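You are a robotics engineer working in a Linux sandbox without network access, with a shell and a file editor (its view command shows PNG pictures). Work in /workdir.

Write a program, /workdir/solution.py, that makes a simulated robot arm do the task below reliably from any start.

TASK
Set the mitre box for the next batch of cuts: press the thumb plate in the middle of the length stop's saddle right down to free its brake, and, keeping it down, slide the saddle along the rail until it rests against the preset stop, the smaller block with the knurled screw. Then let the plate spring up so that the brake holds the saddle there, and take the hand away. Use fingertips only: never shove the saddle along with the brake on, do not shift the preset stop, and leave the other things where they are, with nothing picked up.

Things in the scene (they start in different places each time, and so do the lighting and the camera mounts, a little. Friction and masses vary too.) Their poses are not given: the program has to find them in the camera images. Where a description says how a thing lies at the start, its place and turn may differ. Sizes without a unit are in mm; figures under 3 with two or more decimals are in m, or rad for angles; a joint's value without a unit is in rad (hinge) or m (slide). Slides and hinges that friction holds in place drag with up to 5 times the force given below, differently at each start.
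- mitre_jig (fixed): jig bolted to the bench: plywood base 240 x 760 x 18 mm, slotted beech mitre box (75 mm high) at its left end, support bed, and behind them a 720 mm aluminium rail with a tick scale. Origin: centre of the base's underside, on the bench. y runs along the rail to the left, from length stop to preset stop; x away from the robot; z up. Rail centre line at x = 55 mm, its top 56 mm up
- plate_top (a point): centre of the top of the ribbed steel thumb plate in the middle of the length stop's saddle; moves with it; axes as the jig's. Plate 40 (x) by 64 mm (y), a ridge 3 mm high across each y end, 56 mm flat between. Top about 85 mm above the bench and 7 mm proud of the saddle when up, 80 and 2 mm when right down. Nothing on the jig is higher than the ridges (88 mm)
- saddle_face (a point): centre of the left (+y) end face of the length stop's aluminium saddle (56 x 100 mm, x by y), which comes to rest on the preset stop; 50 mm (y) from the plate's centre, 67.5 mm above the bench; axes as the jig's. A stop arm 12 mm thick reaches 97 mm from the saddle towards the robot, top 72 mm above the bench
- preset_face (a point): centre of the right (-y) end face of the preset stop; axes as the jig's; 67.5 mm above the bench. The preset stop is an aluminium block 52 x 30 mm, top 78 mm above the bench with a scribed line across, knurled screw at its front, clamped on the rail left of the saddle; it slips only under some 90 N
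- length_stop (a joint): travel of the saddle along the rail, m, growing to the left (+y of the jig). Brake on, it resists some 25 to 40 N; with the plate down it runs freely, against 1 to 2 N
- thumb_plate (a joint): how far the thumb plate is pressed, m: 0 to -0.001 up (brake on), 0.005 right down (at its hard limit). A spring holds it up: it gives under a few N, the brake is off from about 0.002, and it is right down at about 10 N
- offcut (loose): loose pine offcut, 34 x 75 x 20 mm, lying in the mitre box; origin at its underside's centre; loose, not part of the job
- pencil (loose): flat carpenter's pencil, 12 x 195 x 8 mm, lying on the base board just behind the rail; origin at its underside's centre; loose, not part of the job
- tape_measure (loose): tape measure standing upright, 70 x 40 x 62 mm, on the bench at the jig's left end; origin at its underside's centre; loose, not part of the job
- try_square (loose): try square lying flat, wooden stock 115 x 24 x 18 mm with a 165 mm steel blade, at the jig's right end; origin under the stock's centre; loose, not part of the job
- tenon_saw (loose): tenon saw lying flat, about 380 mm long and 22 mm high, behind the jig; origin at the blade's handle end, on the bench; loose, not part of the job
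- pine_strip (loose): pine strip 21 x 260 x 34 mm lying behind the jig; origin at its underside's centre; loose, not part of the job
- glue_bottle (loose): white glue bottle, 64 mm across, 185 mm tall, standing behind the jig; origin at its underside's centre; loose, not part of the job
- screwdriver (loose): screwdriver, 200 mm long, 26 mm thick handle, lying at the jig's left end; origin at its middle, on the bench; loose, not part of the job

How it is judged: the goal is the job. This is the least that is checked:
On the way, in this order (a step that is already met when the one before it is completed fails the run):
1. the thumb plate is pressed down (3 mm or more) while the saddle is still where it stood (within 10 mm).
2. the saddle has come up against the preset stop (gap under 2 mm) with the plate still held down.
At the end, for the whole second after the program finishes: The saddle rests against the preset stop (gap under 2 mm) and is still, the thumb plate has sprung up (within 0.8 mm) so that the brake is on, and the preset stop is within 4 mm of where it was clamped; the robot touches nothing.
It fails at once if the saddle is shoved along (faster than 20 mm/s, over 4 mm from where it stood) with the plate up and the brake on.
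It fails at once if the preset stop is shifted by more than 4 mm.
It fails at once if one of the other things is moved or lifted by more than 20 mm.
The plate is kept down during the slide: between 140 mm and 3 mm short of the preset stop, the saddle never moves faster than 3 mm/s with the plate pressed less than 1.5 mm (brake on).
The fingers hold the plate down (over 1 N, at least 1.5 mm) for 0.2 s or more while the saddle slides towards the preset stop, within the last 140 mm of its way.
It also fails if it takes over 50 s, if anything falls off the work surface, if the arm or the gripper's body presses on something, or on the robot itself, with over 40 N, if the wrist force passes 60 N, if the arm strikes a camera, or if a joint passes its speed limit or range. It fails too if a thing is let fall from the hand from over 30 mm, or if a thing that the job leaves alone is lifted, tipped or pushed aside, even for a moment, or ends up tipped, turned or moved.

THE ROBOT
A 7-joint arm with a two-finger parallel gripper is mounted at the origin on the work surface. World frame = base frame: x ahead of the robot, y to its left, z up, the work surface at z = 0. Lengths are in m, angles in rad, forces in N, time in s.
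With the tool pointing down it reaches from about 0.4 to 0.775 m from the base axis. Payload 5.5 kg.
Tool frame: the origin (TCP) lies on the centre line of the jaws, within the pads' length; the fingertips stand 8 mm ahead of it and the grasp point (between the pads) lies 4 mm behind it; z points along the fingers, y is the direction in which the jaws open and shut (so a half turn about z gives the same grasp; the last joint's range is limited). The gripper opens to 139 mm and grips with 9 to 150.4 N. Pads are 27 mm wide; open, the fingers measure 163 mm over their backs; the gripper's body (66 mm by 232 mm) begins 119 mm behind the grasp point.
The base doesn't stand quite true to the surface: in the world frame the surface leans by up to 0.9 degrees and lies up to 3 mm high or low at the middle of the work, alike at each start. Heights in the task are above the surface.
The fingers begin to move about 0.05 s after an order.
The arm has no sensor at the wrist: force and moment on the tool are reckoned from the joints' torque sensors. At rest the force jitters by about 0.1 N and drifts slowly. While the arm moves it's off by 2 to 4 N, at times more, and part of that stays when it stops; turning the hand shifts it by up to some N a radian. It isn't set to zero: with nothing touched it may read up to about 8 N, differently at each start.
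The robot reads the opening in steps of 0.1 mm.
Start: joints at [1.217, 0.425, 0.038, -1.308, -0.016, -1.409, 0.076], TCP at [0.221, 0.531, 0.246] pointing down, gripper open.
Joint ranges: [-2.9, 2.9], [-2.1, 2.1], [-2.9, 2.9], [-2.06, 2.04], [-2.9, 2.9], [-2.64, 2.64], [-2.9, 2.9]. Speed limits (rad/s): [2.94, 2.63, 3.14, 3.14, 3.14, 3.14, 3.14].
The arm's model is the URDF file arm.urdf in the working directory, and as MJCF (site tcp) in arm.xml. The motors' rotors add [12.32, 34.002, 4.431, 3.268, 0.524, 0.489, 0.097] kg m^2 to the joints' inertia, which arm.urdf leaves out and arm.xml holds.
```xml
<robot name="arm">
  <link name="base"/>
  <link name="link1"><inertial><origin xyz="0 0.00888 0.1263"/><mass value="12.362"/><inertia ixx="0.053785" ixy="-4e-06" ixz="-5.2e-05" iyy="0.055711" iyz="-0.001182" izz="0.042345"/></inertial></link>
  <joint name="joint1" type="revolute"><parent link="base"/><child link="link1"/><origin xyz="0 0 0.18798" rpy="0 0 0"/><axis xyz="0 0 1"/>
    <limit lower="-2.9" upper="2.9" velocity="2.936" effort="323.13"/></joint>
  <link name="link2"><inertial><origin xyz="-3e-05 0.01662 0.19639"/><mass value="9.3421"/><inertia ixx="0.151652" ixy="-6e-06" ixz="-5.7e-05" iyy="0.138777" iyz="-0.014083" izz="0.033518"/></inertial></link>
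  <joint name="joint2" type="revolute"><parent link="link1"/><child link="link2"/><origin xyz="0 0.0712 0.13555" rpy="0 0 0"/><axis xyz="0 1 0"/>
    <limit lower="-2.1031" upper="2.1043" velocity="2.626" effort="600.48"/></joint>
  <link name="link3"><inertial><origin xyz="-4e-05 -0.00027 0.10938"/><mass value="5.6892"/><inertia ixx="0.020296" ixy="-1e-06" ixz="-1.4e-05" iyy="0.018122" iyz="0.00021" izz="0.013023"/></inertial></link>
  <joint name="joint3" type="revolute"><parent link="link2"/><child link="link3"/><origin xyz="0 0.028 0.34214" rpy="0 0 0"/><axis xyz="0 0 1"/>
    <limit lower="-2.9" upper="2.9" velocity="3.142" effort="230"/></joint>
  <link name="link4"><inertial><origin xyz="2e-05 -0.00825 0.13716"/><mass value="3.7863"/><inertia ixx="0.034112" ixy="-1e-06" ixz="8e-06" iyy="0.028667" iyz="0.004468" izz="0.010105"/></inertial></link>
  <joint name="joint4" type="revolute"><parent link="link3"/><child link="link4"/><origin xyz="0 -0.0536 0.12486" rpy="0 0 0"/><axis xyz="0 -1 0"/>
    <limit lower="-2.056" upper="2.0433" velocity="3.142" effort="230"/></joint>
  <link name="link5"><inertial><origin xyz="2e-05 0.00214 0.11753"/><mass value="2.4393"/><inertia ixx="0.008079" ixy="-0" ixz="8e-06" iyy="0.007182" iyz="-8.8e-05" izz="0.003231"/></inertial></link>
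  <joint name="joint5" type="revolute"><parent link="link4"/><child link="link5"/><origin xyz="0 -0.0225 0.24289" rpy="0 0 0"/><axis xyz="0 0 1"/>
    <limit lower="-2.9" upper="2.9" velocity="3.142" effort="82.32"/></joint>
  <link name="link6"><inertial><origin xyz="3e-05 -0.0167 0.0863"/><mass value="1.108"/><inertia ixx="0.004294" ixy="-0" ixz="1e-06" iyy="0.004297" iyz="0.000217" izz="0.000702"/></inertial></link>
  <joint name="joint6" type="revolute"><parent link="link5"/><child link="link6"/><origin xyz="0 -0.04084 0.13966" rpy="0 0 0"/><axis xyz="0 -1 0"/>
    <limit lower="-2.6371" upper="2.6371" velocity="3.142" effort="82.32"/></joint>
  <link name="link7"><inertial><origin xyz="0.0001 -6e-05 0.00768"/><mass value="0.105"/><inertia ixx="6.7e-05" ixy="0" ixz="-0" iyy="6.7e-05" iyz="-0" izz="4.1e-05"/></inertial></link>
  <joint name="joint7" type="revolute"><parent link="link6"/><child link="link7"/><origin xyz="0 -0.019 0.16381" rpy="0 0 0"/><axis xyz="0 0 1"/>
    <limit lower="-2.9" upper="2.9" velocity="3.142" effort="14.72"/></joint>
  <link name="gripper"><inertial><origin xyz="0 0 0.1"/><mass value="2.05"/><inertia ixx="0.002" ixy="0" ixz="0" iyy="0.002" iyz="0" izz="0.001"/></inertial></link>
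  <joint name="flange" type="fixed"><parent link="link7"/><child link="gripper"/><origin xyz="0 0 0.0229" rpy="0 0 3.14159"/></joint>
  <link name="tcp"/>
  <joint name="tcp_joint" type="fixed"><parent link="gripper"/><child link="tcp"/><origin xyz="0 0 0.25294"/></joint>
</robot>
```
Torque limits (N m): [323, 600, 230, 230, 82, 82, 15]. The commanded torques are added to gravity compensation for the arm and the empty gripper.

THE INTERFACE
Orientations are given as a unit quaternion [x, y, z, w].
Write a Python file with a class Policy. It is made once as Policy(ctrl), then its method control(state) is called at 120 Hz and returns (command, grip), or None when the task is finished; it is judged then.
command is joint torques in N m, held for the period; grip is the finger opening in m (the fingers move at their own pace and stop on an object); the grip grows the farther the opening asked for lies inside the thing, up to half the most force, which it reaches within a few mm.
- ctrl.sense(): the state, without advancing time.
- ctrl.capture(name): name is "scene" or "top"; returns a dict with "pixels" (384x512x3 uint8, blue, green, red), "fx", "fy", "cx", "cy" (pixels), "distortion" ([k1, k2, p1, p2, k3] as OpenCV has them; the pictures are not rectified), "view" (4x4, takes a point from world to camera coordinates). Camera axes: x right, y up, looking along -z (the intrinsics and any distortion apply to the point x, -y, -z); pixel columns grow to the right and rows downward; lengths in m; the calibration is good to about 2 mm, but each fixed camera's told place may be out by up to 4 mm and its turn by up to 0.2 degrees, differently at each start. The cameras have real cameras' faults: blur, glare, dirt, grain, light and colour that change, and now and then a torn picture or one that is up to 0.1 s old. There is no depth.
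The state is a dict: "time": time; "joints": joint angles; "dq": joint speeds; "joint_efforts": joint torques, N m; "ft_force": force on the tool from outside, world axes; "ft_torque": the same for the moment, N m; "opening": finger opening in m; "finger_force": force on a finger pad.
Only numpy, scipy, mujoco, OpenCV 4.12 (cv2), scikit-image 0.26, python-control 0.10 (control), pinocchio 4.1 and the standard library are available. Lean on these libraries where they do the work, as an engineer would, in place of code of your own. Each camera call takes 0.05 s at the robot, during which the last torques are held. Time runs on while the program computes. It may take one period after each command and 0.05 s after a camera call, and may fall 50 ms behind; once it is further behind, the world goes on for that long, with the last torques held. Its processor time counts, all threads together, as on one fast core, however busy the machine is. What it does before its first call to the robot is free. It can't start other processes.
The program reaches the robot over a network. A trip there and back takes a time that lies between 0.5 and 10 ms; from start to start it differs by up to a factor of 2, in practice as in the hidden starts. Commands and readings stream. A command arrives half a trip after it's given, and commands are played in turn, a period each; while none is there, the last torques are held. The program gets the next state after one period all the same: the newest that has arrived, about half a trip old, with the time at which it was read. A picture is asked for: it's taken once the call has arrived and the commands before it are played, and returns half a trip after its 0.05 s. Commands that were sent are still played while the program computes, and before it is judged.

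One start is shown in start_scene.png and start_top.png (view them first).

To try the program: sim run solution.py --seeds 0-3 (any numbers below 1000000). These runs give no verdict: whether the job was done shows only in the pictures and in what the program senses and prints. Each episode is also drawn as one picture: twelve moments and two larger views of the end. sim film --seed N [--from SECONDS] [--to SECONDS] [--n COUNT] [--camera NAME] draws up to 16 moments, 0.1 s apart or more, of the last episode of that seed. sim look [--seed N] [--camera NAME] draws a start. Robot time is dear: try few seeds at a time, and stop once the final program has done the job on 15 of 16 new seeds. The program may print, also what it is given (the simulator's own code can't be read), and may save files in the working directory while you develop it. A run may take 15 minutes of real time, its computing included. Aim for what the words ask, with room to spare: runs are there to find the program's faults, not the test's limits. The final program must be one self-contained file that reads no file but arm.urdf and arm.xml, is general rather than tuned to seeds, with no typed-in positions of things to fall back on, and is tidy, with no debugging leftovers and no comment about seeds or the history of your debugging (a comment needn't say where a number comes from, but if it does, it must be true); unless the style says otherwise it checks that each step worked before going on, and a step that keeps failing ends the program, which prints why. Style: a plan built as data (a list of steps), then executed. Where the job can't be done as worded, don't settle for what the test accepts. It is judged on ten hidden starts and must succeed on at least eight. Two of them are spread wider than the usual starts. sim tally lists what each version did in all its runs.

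View /workdir/start_scene.png

View /workdir/start_top.png

```bash
cd /workdir; ls -la; cat arm.xml; sim --help; nproc
```

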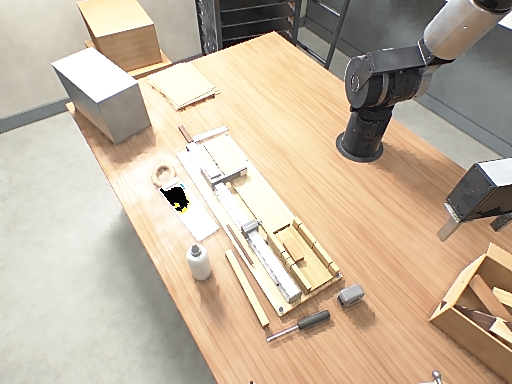

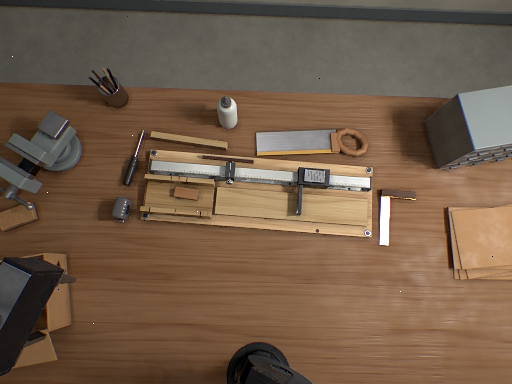

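```text
total 544
drwxr-xr-x  3 agent agent   4096 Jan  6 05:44 .
drwxr-xr-x 23 root  root    4096 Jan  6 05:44 ..
-rw-r--r--  1 agent agent   3478 Jan  1  1970 arm.urdf
-rw-r--r--  1 agent agent   2420 Jan  1  1970 arm.xml
drwxr-xr-x  2 agent agent   4096 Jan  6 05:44 pics
-rw-r--r--  1 agent agent 290570 Jan  1  1970 start_scene.png
-rw-r--r--  1 agent agent 245144 Jan  1  1970 start_top.png
<mujoco model="arm">
  <compiler angle="radian" eulerseq="XYZ"/>
  <worldbody>
    <body name="link1" pos="0 0 0.18798" euler="0 0 0">
      <joint name="joint1" axis="0 0 1" range="-2.9 2.9" armature="12.3"/>
      <inertial pos="0 0.00888 0.1263" mass="12.362" fullinertia="0.053785 0.055711 0.042345 -4e-06 -5.2e-05 -0.001182"/>
      <body name="link2" pos="0 0.0712 0.13555" euler="0 0 0">
        <joint name="joint2" axis="0 1 0" range="-2.1031 2.1043" armature="34"/>
        <inertial pos="-3e-05 0.01662 0.19639" mass="9.3421" fullinertia="0.151652 0.138777 0.033518 -6e-06 -5.7e-05 -0.014083"/>
        <body name="link3" pos="0 0.028 0.34214" euler="0 0 0">
          <joint name="joint3" axis="0 0 1" range="-2.9 2.9" armature="4.43"/>
          <inertial pos="-4e-05 -0.00027 0.10938" mass="5.6892" fullinertia="0.020296 0.018122 0.013023 -1e-06 -1.4e-05 0.00021"/>
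          <body name="link4" pos="0 -0.0536 0.12486" euler="0 0 0">
            <joint name="joint4" axis="0 -1 0" range="-2.056 2.0433" armature="3.27"/>
            <inertial pos="2e-05 -0.00825 0.13716" mass="3.7863" fullinertia="0.034112 0.028667 0.010105 -1e-06 8e-06 0.004468"/>
            <body name="link5" pos="0 -0.0225 0.24289" euler="0 0 0">
              <joint name="joint5" axis="0 0 1" range="-2.9 2.9" armature="0.524"/>
              <inertial pos="2e-05 0.00214 0.11753" mass="2.4393" fullinertia="0.008079 0.007182 0.003231 -0 8e-06 -8.8e-05"/>
              <body name="link6" pos="0 -0.04084 0.13966" euler="0 0 0">
                <joint name="joint6" axis="0 -1 0" range="-2.6371 2.6371" armature="0.489"/>
                <inertial pos="3e-05 -0.0167 0.0863" mass="1.108" fullinertia="0.004294 0.004297 0.000702 -0 1e-06 0.000217"/>
                <body name="link7" pos="0 -0.019 0.16381" euler="0 0 0">
                  <joint name="joint7" axis="0 0 1" range="-2.9 2.9" armature="0.0973"/>
                  <inertial pos="0.0001 -6e-05 0.00768" mass="0.105" fullinertia="6.7e-05 6.7e-05 4.1e-05 0 -0 -0"/>
                  <body name="gripper" pos="0 0 0.0229" euler="0 0 3.14159">
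                    <inertial pos="0 0 0.100" mass="2.05" diaginertia="0.002 0.002 0.001"/>
                    <site name="tcp" pos="0 0 0.25294"/>
                  </body>
                </body>
              </body>
            </body>
          </body>
        </body>
      </body>
    </body>
  </worldbody>
</mujoco>usage: sim [-h] {run,look,film,tally} ...

positional arguments:
  {run,look,film,tally}

options:
  -h, --help            show this help message and exit
4
```

```bash
cd /workdir; sim run --help; sim look --help; sim film --help; sim tally; ls pics; python3 -c "
import cv2
a=cv2.imread('start_top.png');print(a.shape)
cv2.imwrite('/tmp/a.png',cv2.resize(a[120:260,120:400],None,fx=5,fy=5,interpolation=cv2.INTER_CUBIC))
a=cv2.imread('start_scene.png')
cv2.imwrite('/tmp/b.png',cv2.resize(a[110:330,160:360],None,fx=5,fy=5,interpolation=cv2.INTER_CUBIC))"
```

View /tmp/a.png

View /tmp/b.png

```text
usage: sim run [-h] [--seeds SEEDS] [--film] program

positional arguments:
  program

options:
  -h, --help     show this help message and exit
  --seeds SEEDS
  --film
usage: sim look [-h] [--seed SEED] [--camera CAMERA]

options:
  -h, --help       show this help message and exit
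  --seed SEED
  --camera CAMERA
usage: sim film [-h] [--seed SEED] [--from START] [--to STOP] [--n N]
                [--camera CAMERA]

options:
  -h, --help       show this help message and exit
  --seed SEED
  --from START
  --to STOP
  --n N
  --camera CAMERA
no runs yet
(384, 512, 3)
```

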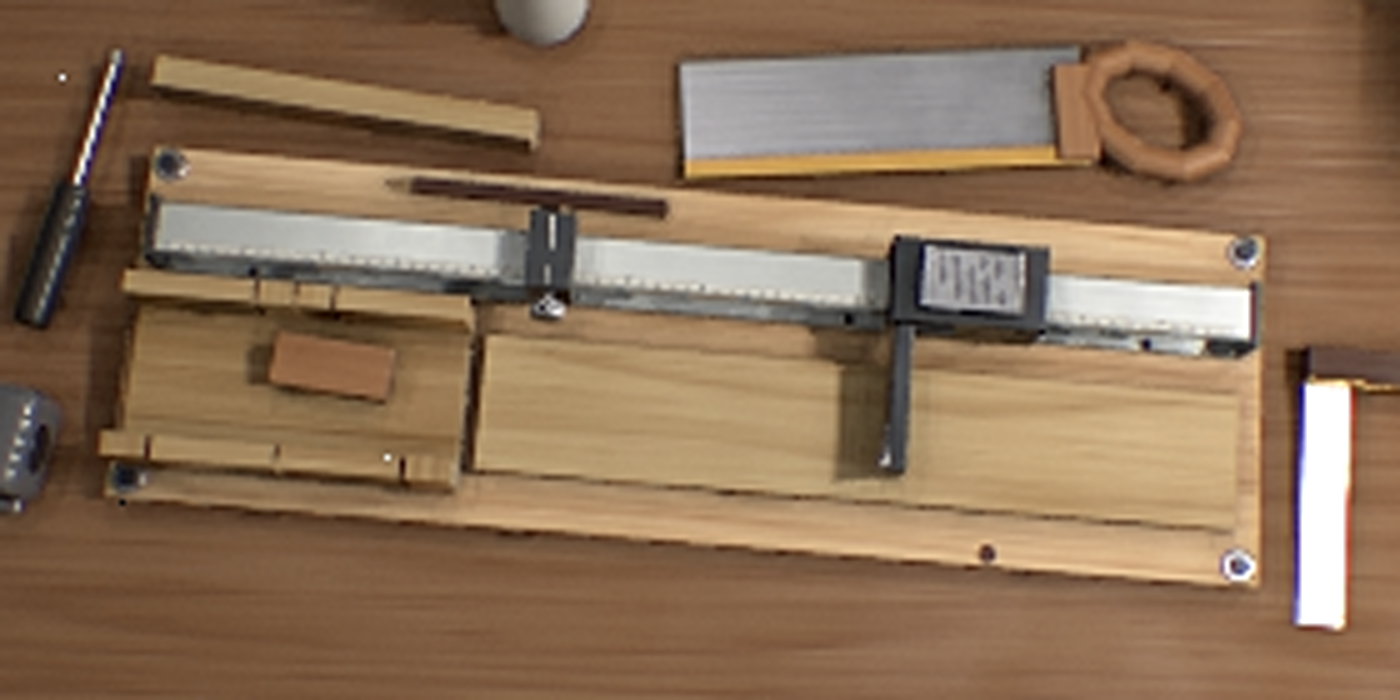

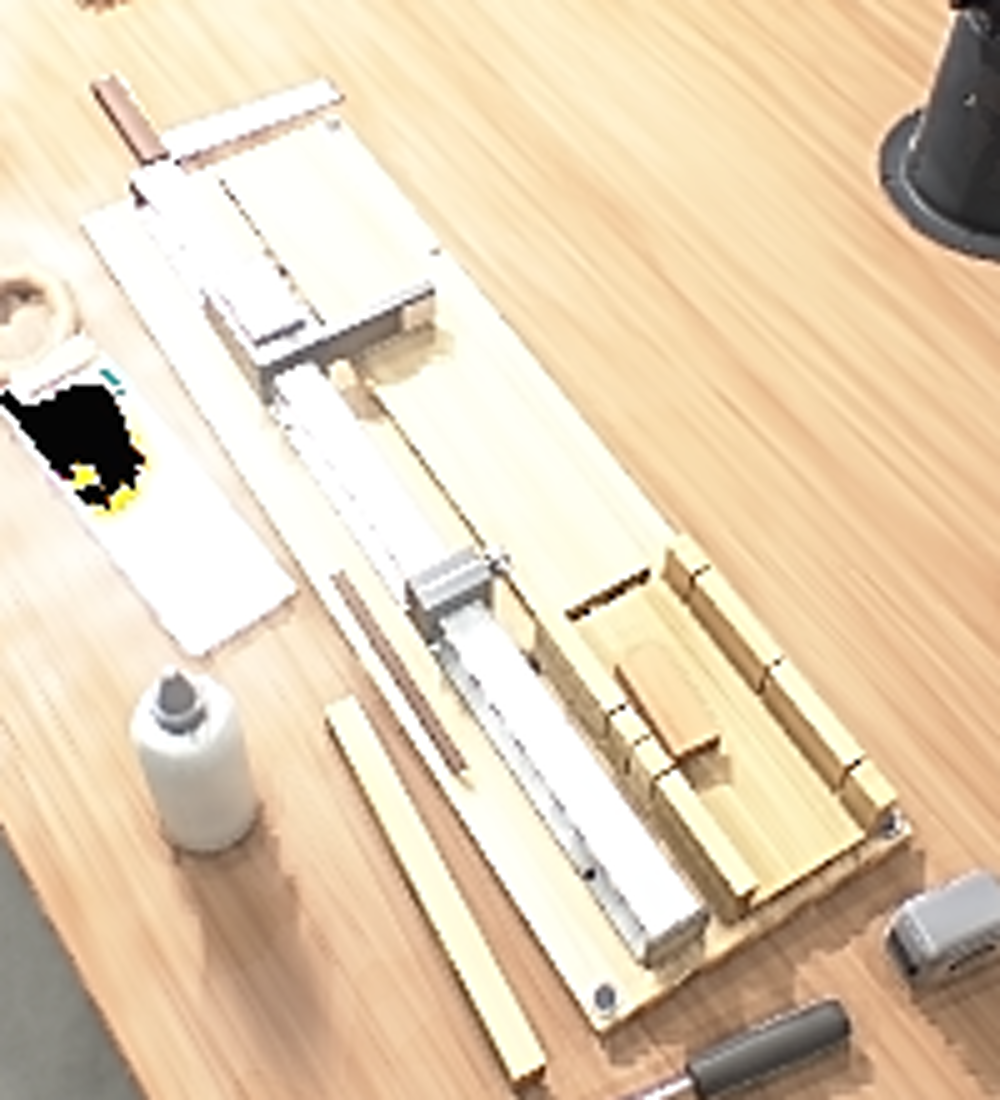

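```bash
cd /workdir; time sim look --seed 1 --camera top; sim look --seed 2; ls -la pics; sim tally
```

```text
picture: /workdir/pics/look_1.png
picture: /workdir/pics/look_2.png
total 540
drwxr-xr-x 2 agent agent   4096 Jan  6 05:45 .
drwxr-xr-x 3 agent agent   4096 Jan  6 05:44 ..
-rw-r--r-- 1 agent agent 265252 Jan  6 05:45 look_1.png
-rw-r--r-- 1 agent agent 276686 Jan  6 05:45 look_2.png
no runs yet

real	0m2.540s
user	0m0.026s
sys	0m0.004s
```

```bash
cd /workdir; mkdir -p dev/looks; for s in $(seq 0 23); do for c in top scene; do sim look --seed $s --camera $c >/dev/null; cp pics/look_$s.png dev/looks/${c}_$s.png; done; done; python3 -c "
import cv2,numpy as np
for c in ['top','scene']:
  for k in range(2):
    I=[cv2.imread(f'dev/looks/{c}_{s}.png') for s in range(12*k,12*k+12)]
    print(I[0].shape)
    cv2.imwrite(f'/tmp/{c}{k}.png',np.vstack([np.hstack(I[3*i:3*i+3]) for i in range(4)]))"
```

View /tmp/top0.png

View /tmp/top1.png

View /tmp/scene0.png

```text
cp: cannot stat 'pics/look_0.png': No such file or directory
cp: cannot stat 'pics/look_0.png': No such file or directory
[ WARN:0@0.007] global loadsave.cpp:275 findDecoder imread_('dev/looks/top_0.png'): can't open/read file: check file path/integrity
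Traceback (most recent call last):
  File "<string>", line 6, in <module>
    print(I[0].shape)
          ^^^^^^^^^^
AttributeError: 'NoneType' object has no attribute 'shape'
```

```text
The path /tmp/top0.png does not exist. Please provide a valid path.
```

```text
The path /tmp/top1.png does not exist. Please provide a valid path.
```

```text
The path /tmp/scene0.png does not exist. Please provide a valid path.
```

```bash
cd /workdir; sim look --seed 0 --camera top; ls pics;  for s in 24; do for c in top scene; do sim look --seed $s --camera $c >/dev/null; cp pics/look_$s.png dev/looks/${c}_$s.png; done; done; python3 -c "
import cv2,numpy as np
for c in ['top','scene']:
  for k in range(2):
    I=[cv2.imread(f'dev/looks/{c}_{s}.png') for s in range(12*k+1,12*k+13)]
    print(I[0].shape)
    cv2.imwrite(f'/tmp/{c}{k}.png',np.vstack([np.hstack(I[3*i:3*i+3]) for i in range(4)]))"
```

View /tmp/top0.png

View /tmp/top1.png

View /tmp/scene0.png

```text
picture: /workdir/pics/look_51.png
look_1.png
look_10.png
look_11.png
look_12.png
look_13.png
look_14.png
look_15.png
look_16.png
look_17.png
look_18.png
look_19.png
look_2.png
look_20.png
look_21.png
look_22.png
look_23.png
look_24.png
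look_25.png
look_26.png
look_27.png
look_28.png
look_29.png
look_3.png
look_30.png
look_31.png
look_32.png
look_33.png
look_34.png
look_35.png
look_36.png
look_37.png
look_38.png
look_39.png
look_4.png
look_40.png
look_41.png
look_42.png
look_43.png
look_44.png
look_45.png
look_46.png
look_47.png
look_48.png
look_49.png
look_5.png
look_50.png
look_51.png
look_6.png
look_7.png
look_8.png
look_9.png
(384, 512, 3)
(384, 512, 3)
(384, 512, 3)
(384, 512, 3)
```

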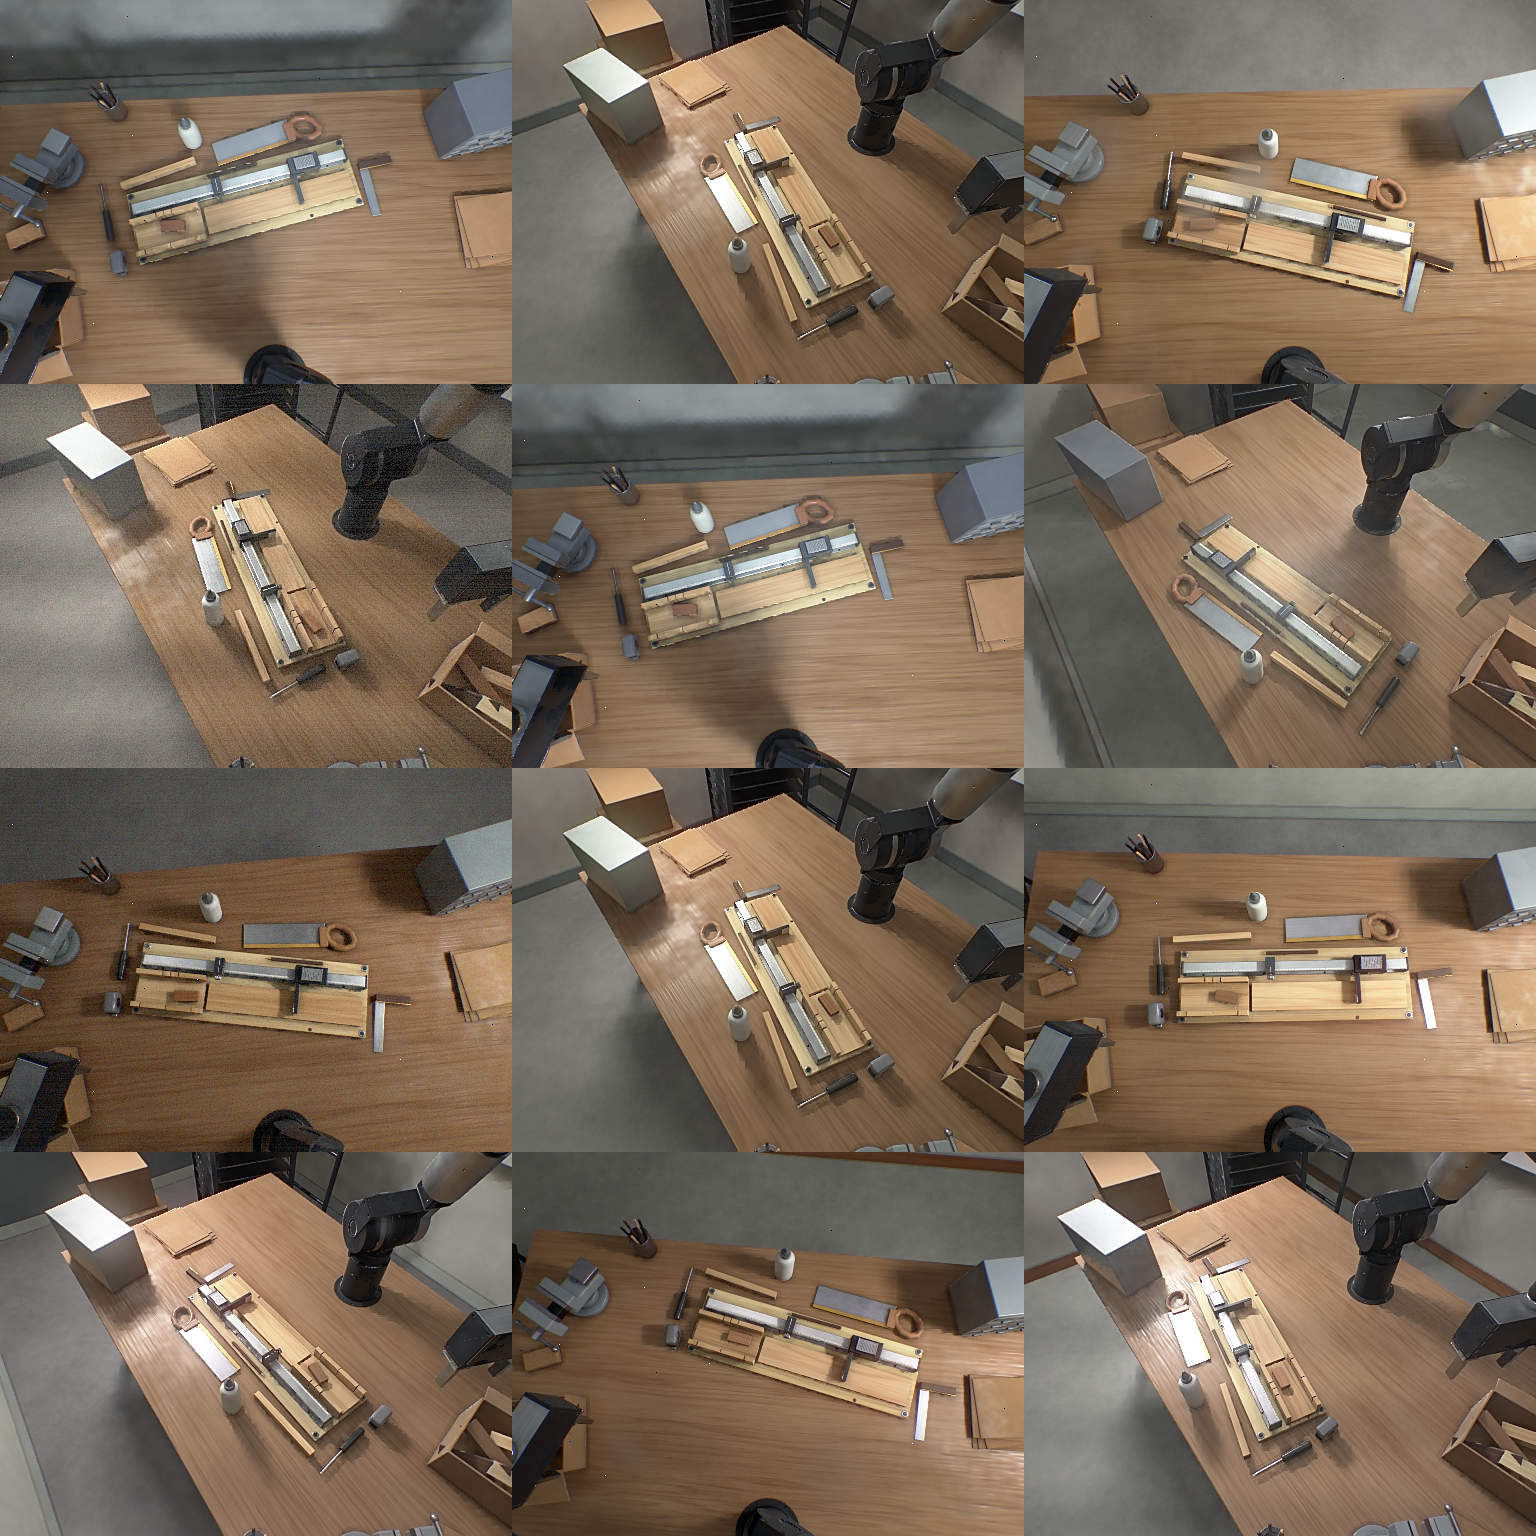

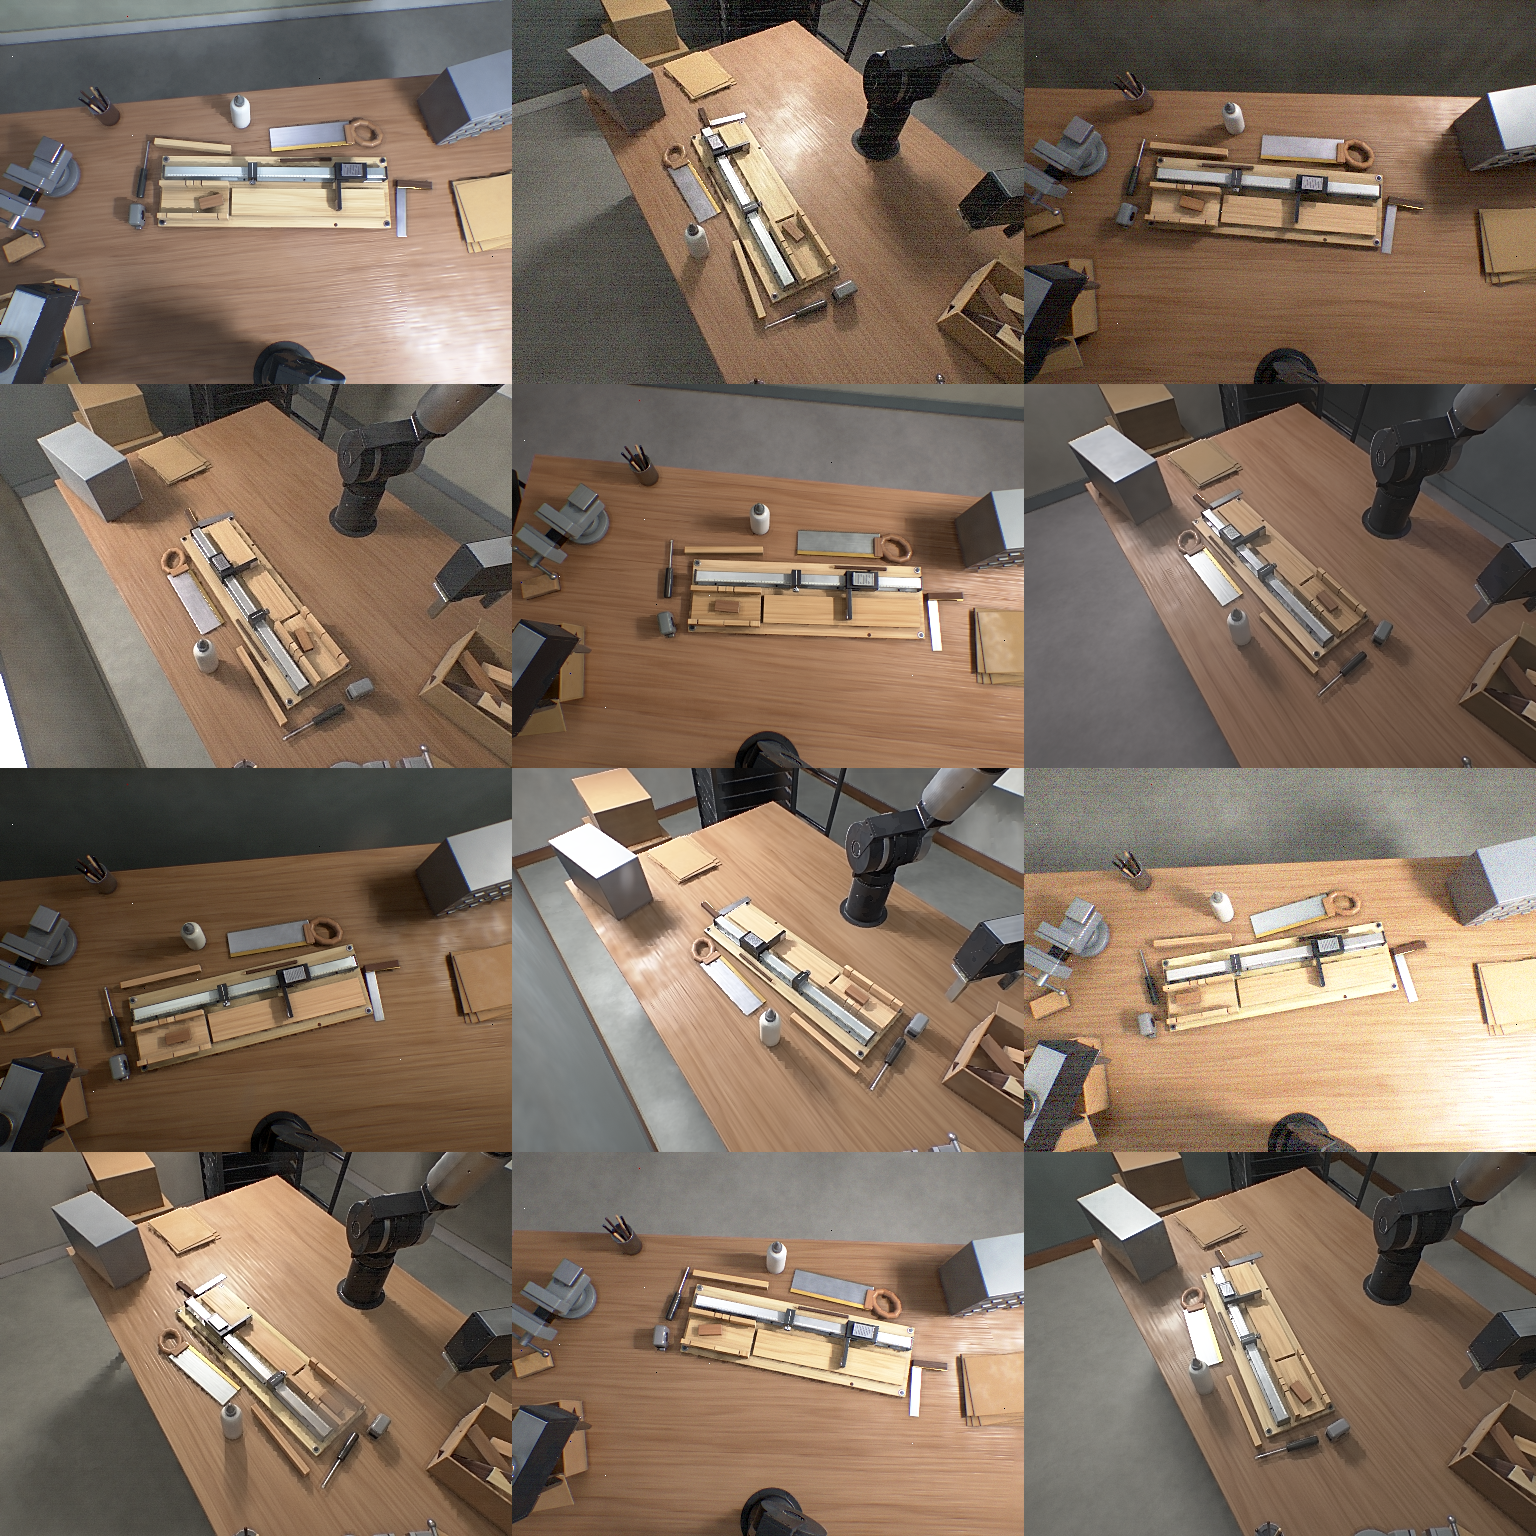

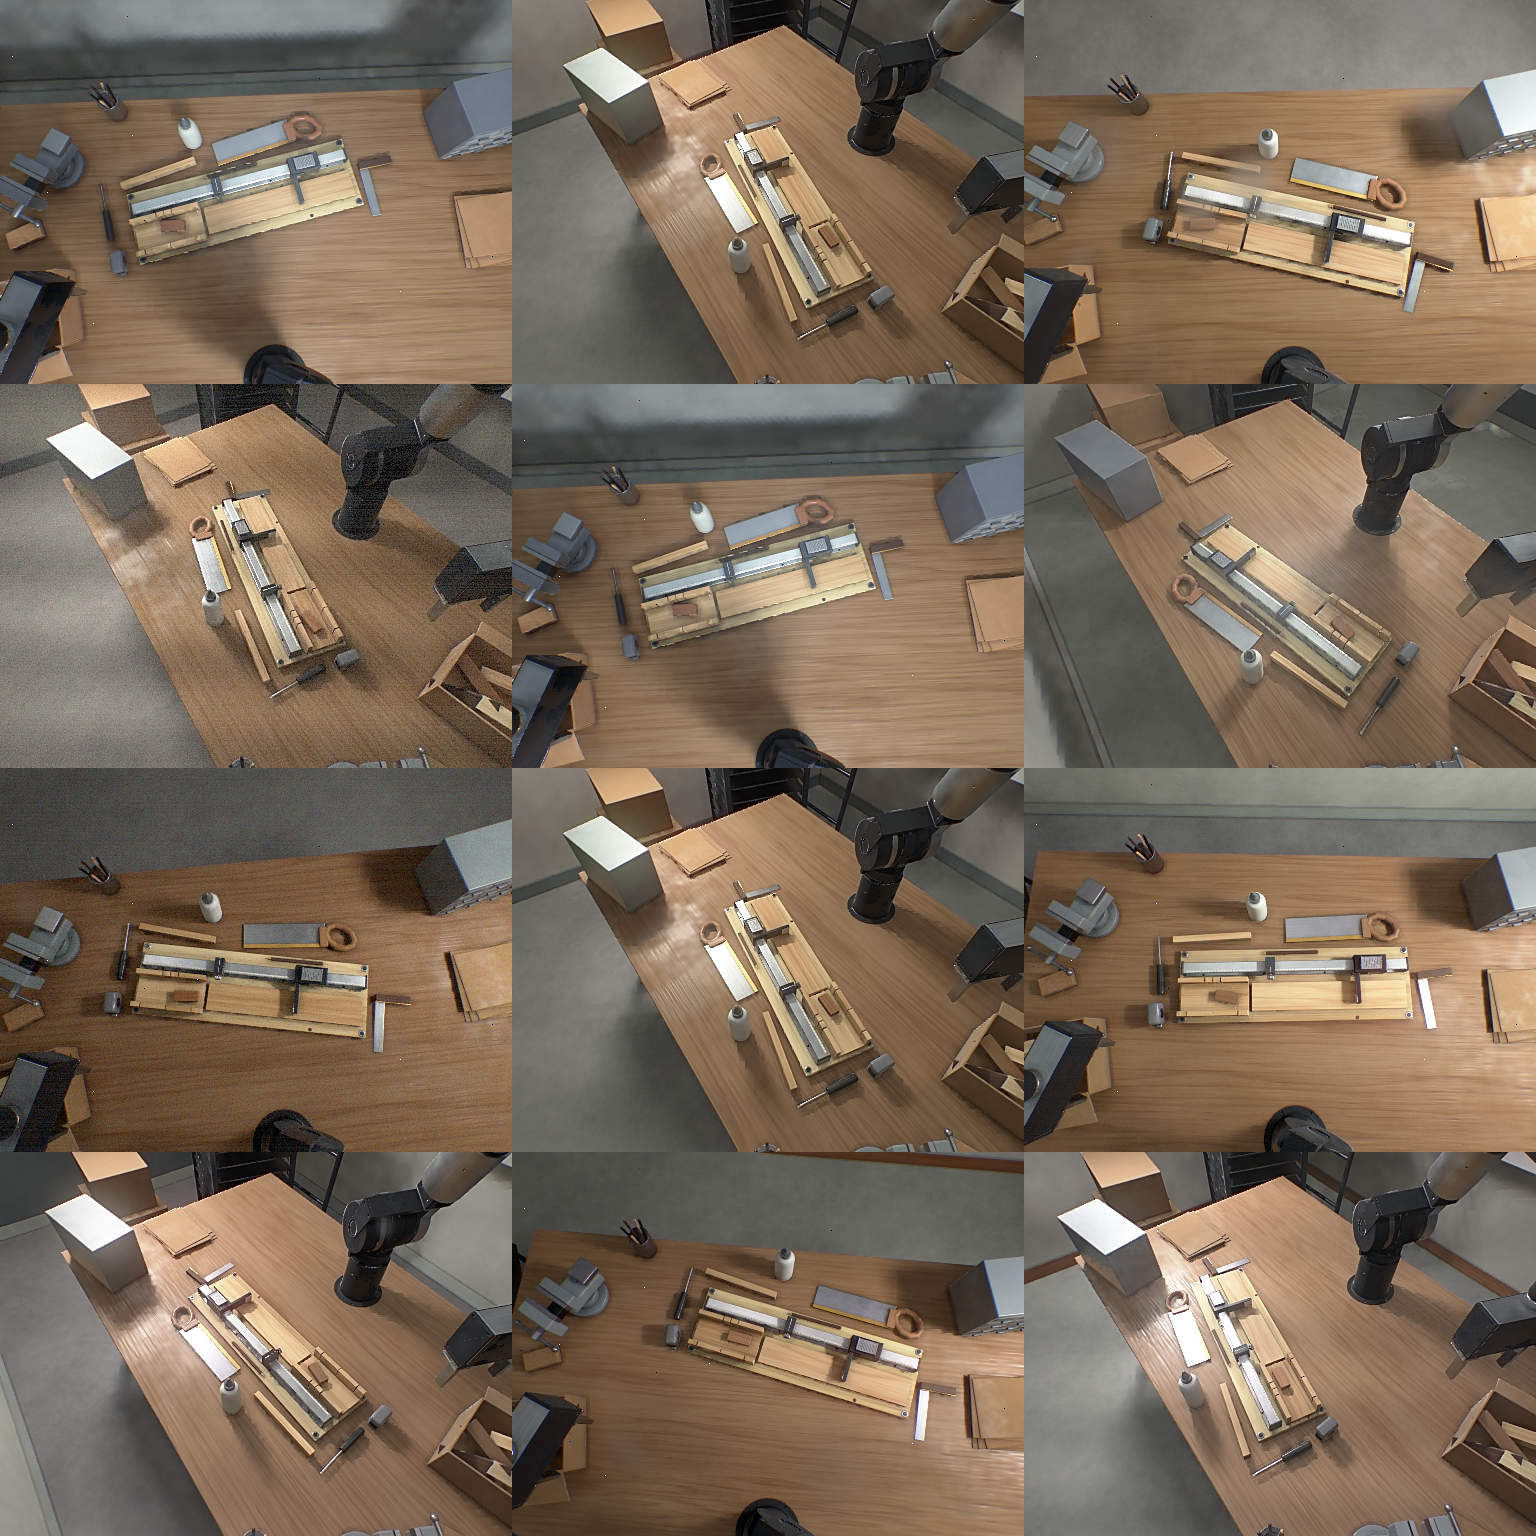

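```bash
cd /workdir; rm -rf dev/looks/*; for s in $(seq 0 23); do cp pics/look_$((3+2*s)).png dev/looks/top_$s.png; cp pics/look_$((4+2*s)).png dev/looks/scene_$s.png; done
mkdir -p dev/data; cat > dev/probe.py <<'E'
import numpy as np, mujoco, pickle, time, os
from scipy.spatial.transform import Rotation as Ro
class Policy:
    def __init__(s,ctrl):
        s.m=mujoco.MjModel.from_xml_path('arm.xml'); s.d=mujoco.MjData(s.m)
        s.ctrl=ctrl
        s.caps=[(n,ctrl.capture(n)) for i in range(3) for n in ('top','scene')]
        s.log=[]; s.t0=None; s.I=np.zeros(7)
    def kin(s,q,dq):
        s.d.qpos[:]=q; s.d.qvel[:]=dq; mujoco.mj_forward(s.m,s.d)
        J=np.zeros((6,7)); mujoco.mj_jacSite(s.m,s.d,J[:3],J[3:],0)
        M=np.zeros((7,7)); mujoco.mj_fullM(s.m,M,s.d.qM)
        return s.d.site_xpos[0].copy(), s.d.site_xmat[0].reshape(3,3).copy(),J,M
    def control(s,st):
        q=np.array(st['joints']);dq=np.array(st['dq'])
        if s.t0 is None:
            s.t0=st['time']; s.q=q.copy(); s.v=np.zeros(7)
            p,s.R,_,_=s.kin(q,dq); print(st,p,s.R)
            s.W=[(0,p),(0.3,p),(2.8,np.array([.6,-.1,.25])),(3.3,np.array([.6,-.1,.25])),(4.5,np.array([.6,-.1,.235])),(4.8,np.array([.6,-.1,.235])),(7.3,np.array([.6,.0,.235])),(7.8,np.array([.6,.0,.235]))]
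        t=st['time']-s.t0
        if t>7.8:
            pickle.dump((s.caps,s.log),open(f'dev/data/probe_{len(os.listdir("dev/data"))}.pkl','wb')); return None
        for (a,pa),(b,pb) in zip(s.W,s.W[1:]):
            if a<=t<=b:
                u=(t-a)/(b-a); pd=pa+(pb-pa)*(10*u**3-15*u**4+6*u**5); vd=(pb-pa)*30*u*u*(1-u)**2/(b-a)
        for i in range(2):
            p,R,J,_=s.kin(s.q,0*dq)
            s.q+=np.linalg.pinv(J)@np.r_[pd-p,Ro.from_matrix(s.R@R.T).as_rotvec()]
        v=np.linalg.pinv(J)@np.r_[vd,0,0,0]; a=(v-s.v)*120; s.v=v
        p,R,J,M=s.kin(q,dq); w=18
        tau=M@(a+w*w*(s.q-q)+1.8*w*(v-dq))
        s.log.append(dict(st,tau=tau,qd=s.q.copy(),p=p,pd=pd,a=a))
        return tau,0.0
E
sim run dev/probe.py --seeds 0-1; ls dev/data
```

```text
seed 0: stopped at 0.33 s: the program stopped with an error, or used up its computing time (0.33 s)
  peaks (forces smoothed over 0.04 s; joint_speed as a share of its limit): {'wrist_N': 0.07, 'joint_speed': 0.0}
  printed:
    Traceback (most recent call last):
      File "/workdir/dev/probe.py", line 18, in control
        p,s.R,_,_=s.kin(q,dq); print(st,p,s.R)
                  ~~~~~^^^^^^
      File "/workdir/dev/probe.py", line 12, in kin
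        M=np.zeros((7,7)); mujoco.mj_fullM(s.m,M,s.d.qM)
                           ~~~~~~~~~~~~~~~^^^^^^^^^^^^^^
    TypeError: mj_fullM(): incompatible function arguments. The following argument types are supported:
        1. (m: mujoco._structs.MjModel, d: mujoco._structs.MjData, dst: typing.Annotated[numpy.typing.NDArray[numpy.float64], "[m, n]", "flags.writeable", "flags.c_contiguous"]) -> None
    
    Invoked with: <mujoco._structs.MjModel object at 0x7fcee7a315f0>, array([[0., 0., 0., 0., 0., 0., 0.],
           [0., 0., 0., 0., 0., 0., 0.],
           [0., 0., 0., 0., 0., 0., 0.],
           [0., 0., 0., 0., 0., 0., 0.],
           [0., 0., 0., 0., 0., 0., 0.],
           [0., 0., 0., 0., 0., 0., 0.],
           [0., 0., 0., 0., 0., 0., 0.]]), array([ 1.50816489e+01,  3.89862620e+01, -4.80366766e-01,  5.62666663e+00,
            3.39066986e-01,  1.55370324e+00,  4.44287446e+00,  1.80565759e-02,
           -1.20620607e+00,  1.16879748e-02,  7.20047575e-01, -8.30830695e-02,
            3.37584548e-01,  9.96692277e-02,  3.94621382e-01,  6.75219348e-01,
           -6.76584006e-03,  2.28802511e-01,  9.03519981e-02,  6.81813391e-02,
            3.07402656e-02,  9.83410014e-02, -9.39811060e-07,  1.69790374e-04,
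            1.46284428e-05, -9.44656489e-04, -9.54929915e-07, -1.03496323e-03])
seed 1: stopped at 0.33 s: the program stopped with an error, or used up its computing time (0.33 s)
  peaks (forces smoothed over 0.04 s; joint_speed as a share of its limit): {'wrist_N': 0.07, 'joint_speed': 0.0}
  printed:
    Traceback (most recent call last):
      File "/workdir/dev/probe.py", line 18, in control
        p,s.R,_,_=s.kin(q,dq); print(st,p,s.R)
                  ~~~~~^^^^^^
      File "/workdir/dev/probe.py", line 12, in kin
        M=np.zeros((7,7)); mujoco.mj_fullM(s.m,M,s.d.qM)
                           ~~~~~~~~~~~~~~~^^^^^^^^^^^^^^
    TypeError: mj_fullM(): incompatible function arguments. The following argument types are supported:
        1. (m: mujoco._structs.MjModel, d: mujoco._structs.MjData, dst: typing.Annotated[numpy.typing.NDArray[numpy.float64], "[m, n]", "flags.writeable", "flags.c_contiguous"]) -> None
    
    Invoked with: <mujoco._structs.MjModel object at 0x7f84a484efb0>, array([[0., 0., 0., 0., 0., 0., 0.],
           [0., 0., 0., 0., 0., 0., 0.],
           [0., 0., 0., 0., 0., 0., 0.],
           [0., 0., 0., 0., 0., 0., 0.],
           [0., 0., 0., 0., 0., 0., 0.],
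           [0., 0., 0., 0., 0., 0., 0.],
           [0., 0., 0., 0., 0., 0., 0.]]), array([ 1.50816706e+01,  3.89861415e+01, -4.80344530e-01,  5.62665879e+00,
            3.39083134e-01,  1.55368826e+00,  4.44287337e+00,  1.80679813e-02,
           -1.20614548e+00,  1.16976853e-02,  7.20047796e-01, -8.30798969e-02,
            3.37579795e-01,  9.96666374e-02,  3.94611858e-01,  6.75219348e-01,
           -6.76568419e-03,  2.28801976e-01,  9.03514318e-02,  6.81888299e-02,
            3.07371385e-02,  9.83410014e-02, -9.39802998e-07,  1.69786511e-04,
            1.46179612e-05, -9.44675045e-04, -9.55673787e-07, -1.03496318e-03])
2 run
```

```bash
cd /workdir; sed -i 's/mj_fullM(s.m,M,s.d.qM)/mj_fullM(s.m,s.d,M)/' dev/probe.py
python3 - <<'E'
import sys; sys.path.insert(0,'dev')
import probe,numpy as np,mujoco
class C:
    def capture(s,n): return {}
P=probe.Policy(C()); m=mujoco.MjModel.from_xml_path('arm.xml'); m.opt.gravity[:]=0; m.opt.timestep=1/120; d=mujoco.MjData(m)
d.qpos[:]=[1.217, 0.425, 0.038, -1.308, -0.016, -1.409, 0.076]
for i in range(900):
    t,g=P.control(dict(time=i/120,joints=d.qpos.copy(),dq=d.qvel.copy())); d.qfrc_applied[:]=t; mujoco.mj_step(m,d)
    if i%100==0: print(d.qpos.round(2),P.log[-1]['p'].round(3))
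E
```

```text
{'time': 0.0, 'joints': array([ 1.217,  0.425,  0.038, -1.308, -0.016, -1.409,  0.076]), 'dq': array([0., 0., 0., 0., 0., 0., 0.])} [0.22035658 0.53120559 0.24648123] [[ 3.82584386e-01  9.23920549e-01  8.32679395e-05]
 [ 9.23920547e-01 -3.82584372e-01 -1.49442219e-04]
 [-1.06215724e-04  1.34107220e-04 -9.99999985e-01]]
[ 1.22  0.42  0.04 -1.31 -0.02 -1.41  0.08] [0.22  0.531 0.246]
[ 1.17  0.37  0.   -1.39 -0.   -1.38 -0.01] [0.247 0.488 0.247]
[ 0.61  0.28 -0.24 -1.54  0.07 -1.33 -0.82] [0.444 0.161 0.249]
[ 0.03  0.55 -0.22 -1.14  0.12 -1.47 -1.35] [ 0.595 -0.091  0.25 ]
[ 0.01  0.57 -0.22 -1.11  0.12 -1.47 -1.36] [ 0.6  -0.1   0.25]
[ 0.02  0.57 -0.22 -1.14  0.12 -1.44 -1.36] [ 0.6   -0.1    0.237]
[ 0.02  0.57 -0.22 -1.14  0.12 -1.44 -1.36] [ 0.6   -0.1    0.235]
[ 0.08  0.56 -0.22 -1.16  0.12 -1.43 -1.31] [ 0.6   -0.066  0.235]
[ 0.17  0.55 -0.22 -1.17  0.11 -1.43 -1.21] [ 0.6   -0.011  0.235]
```

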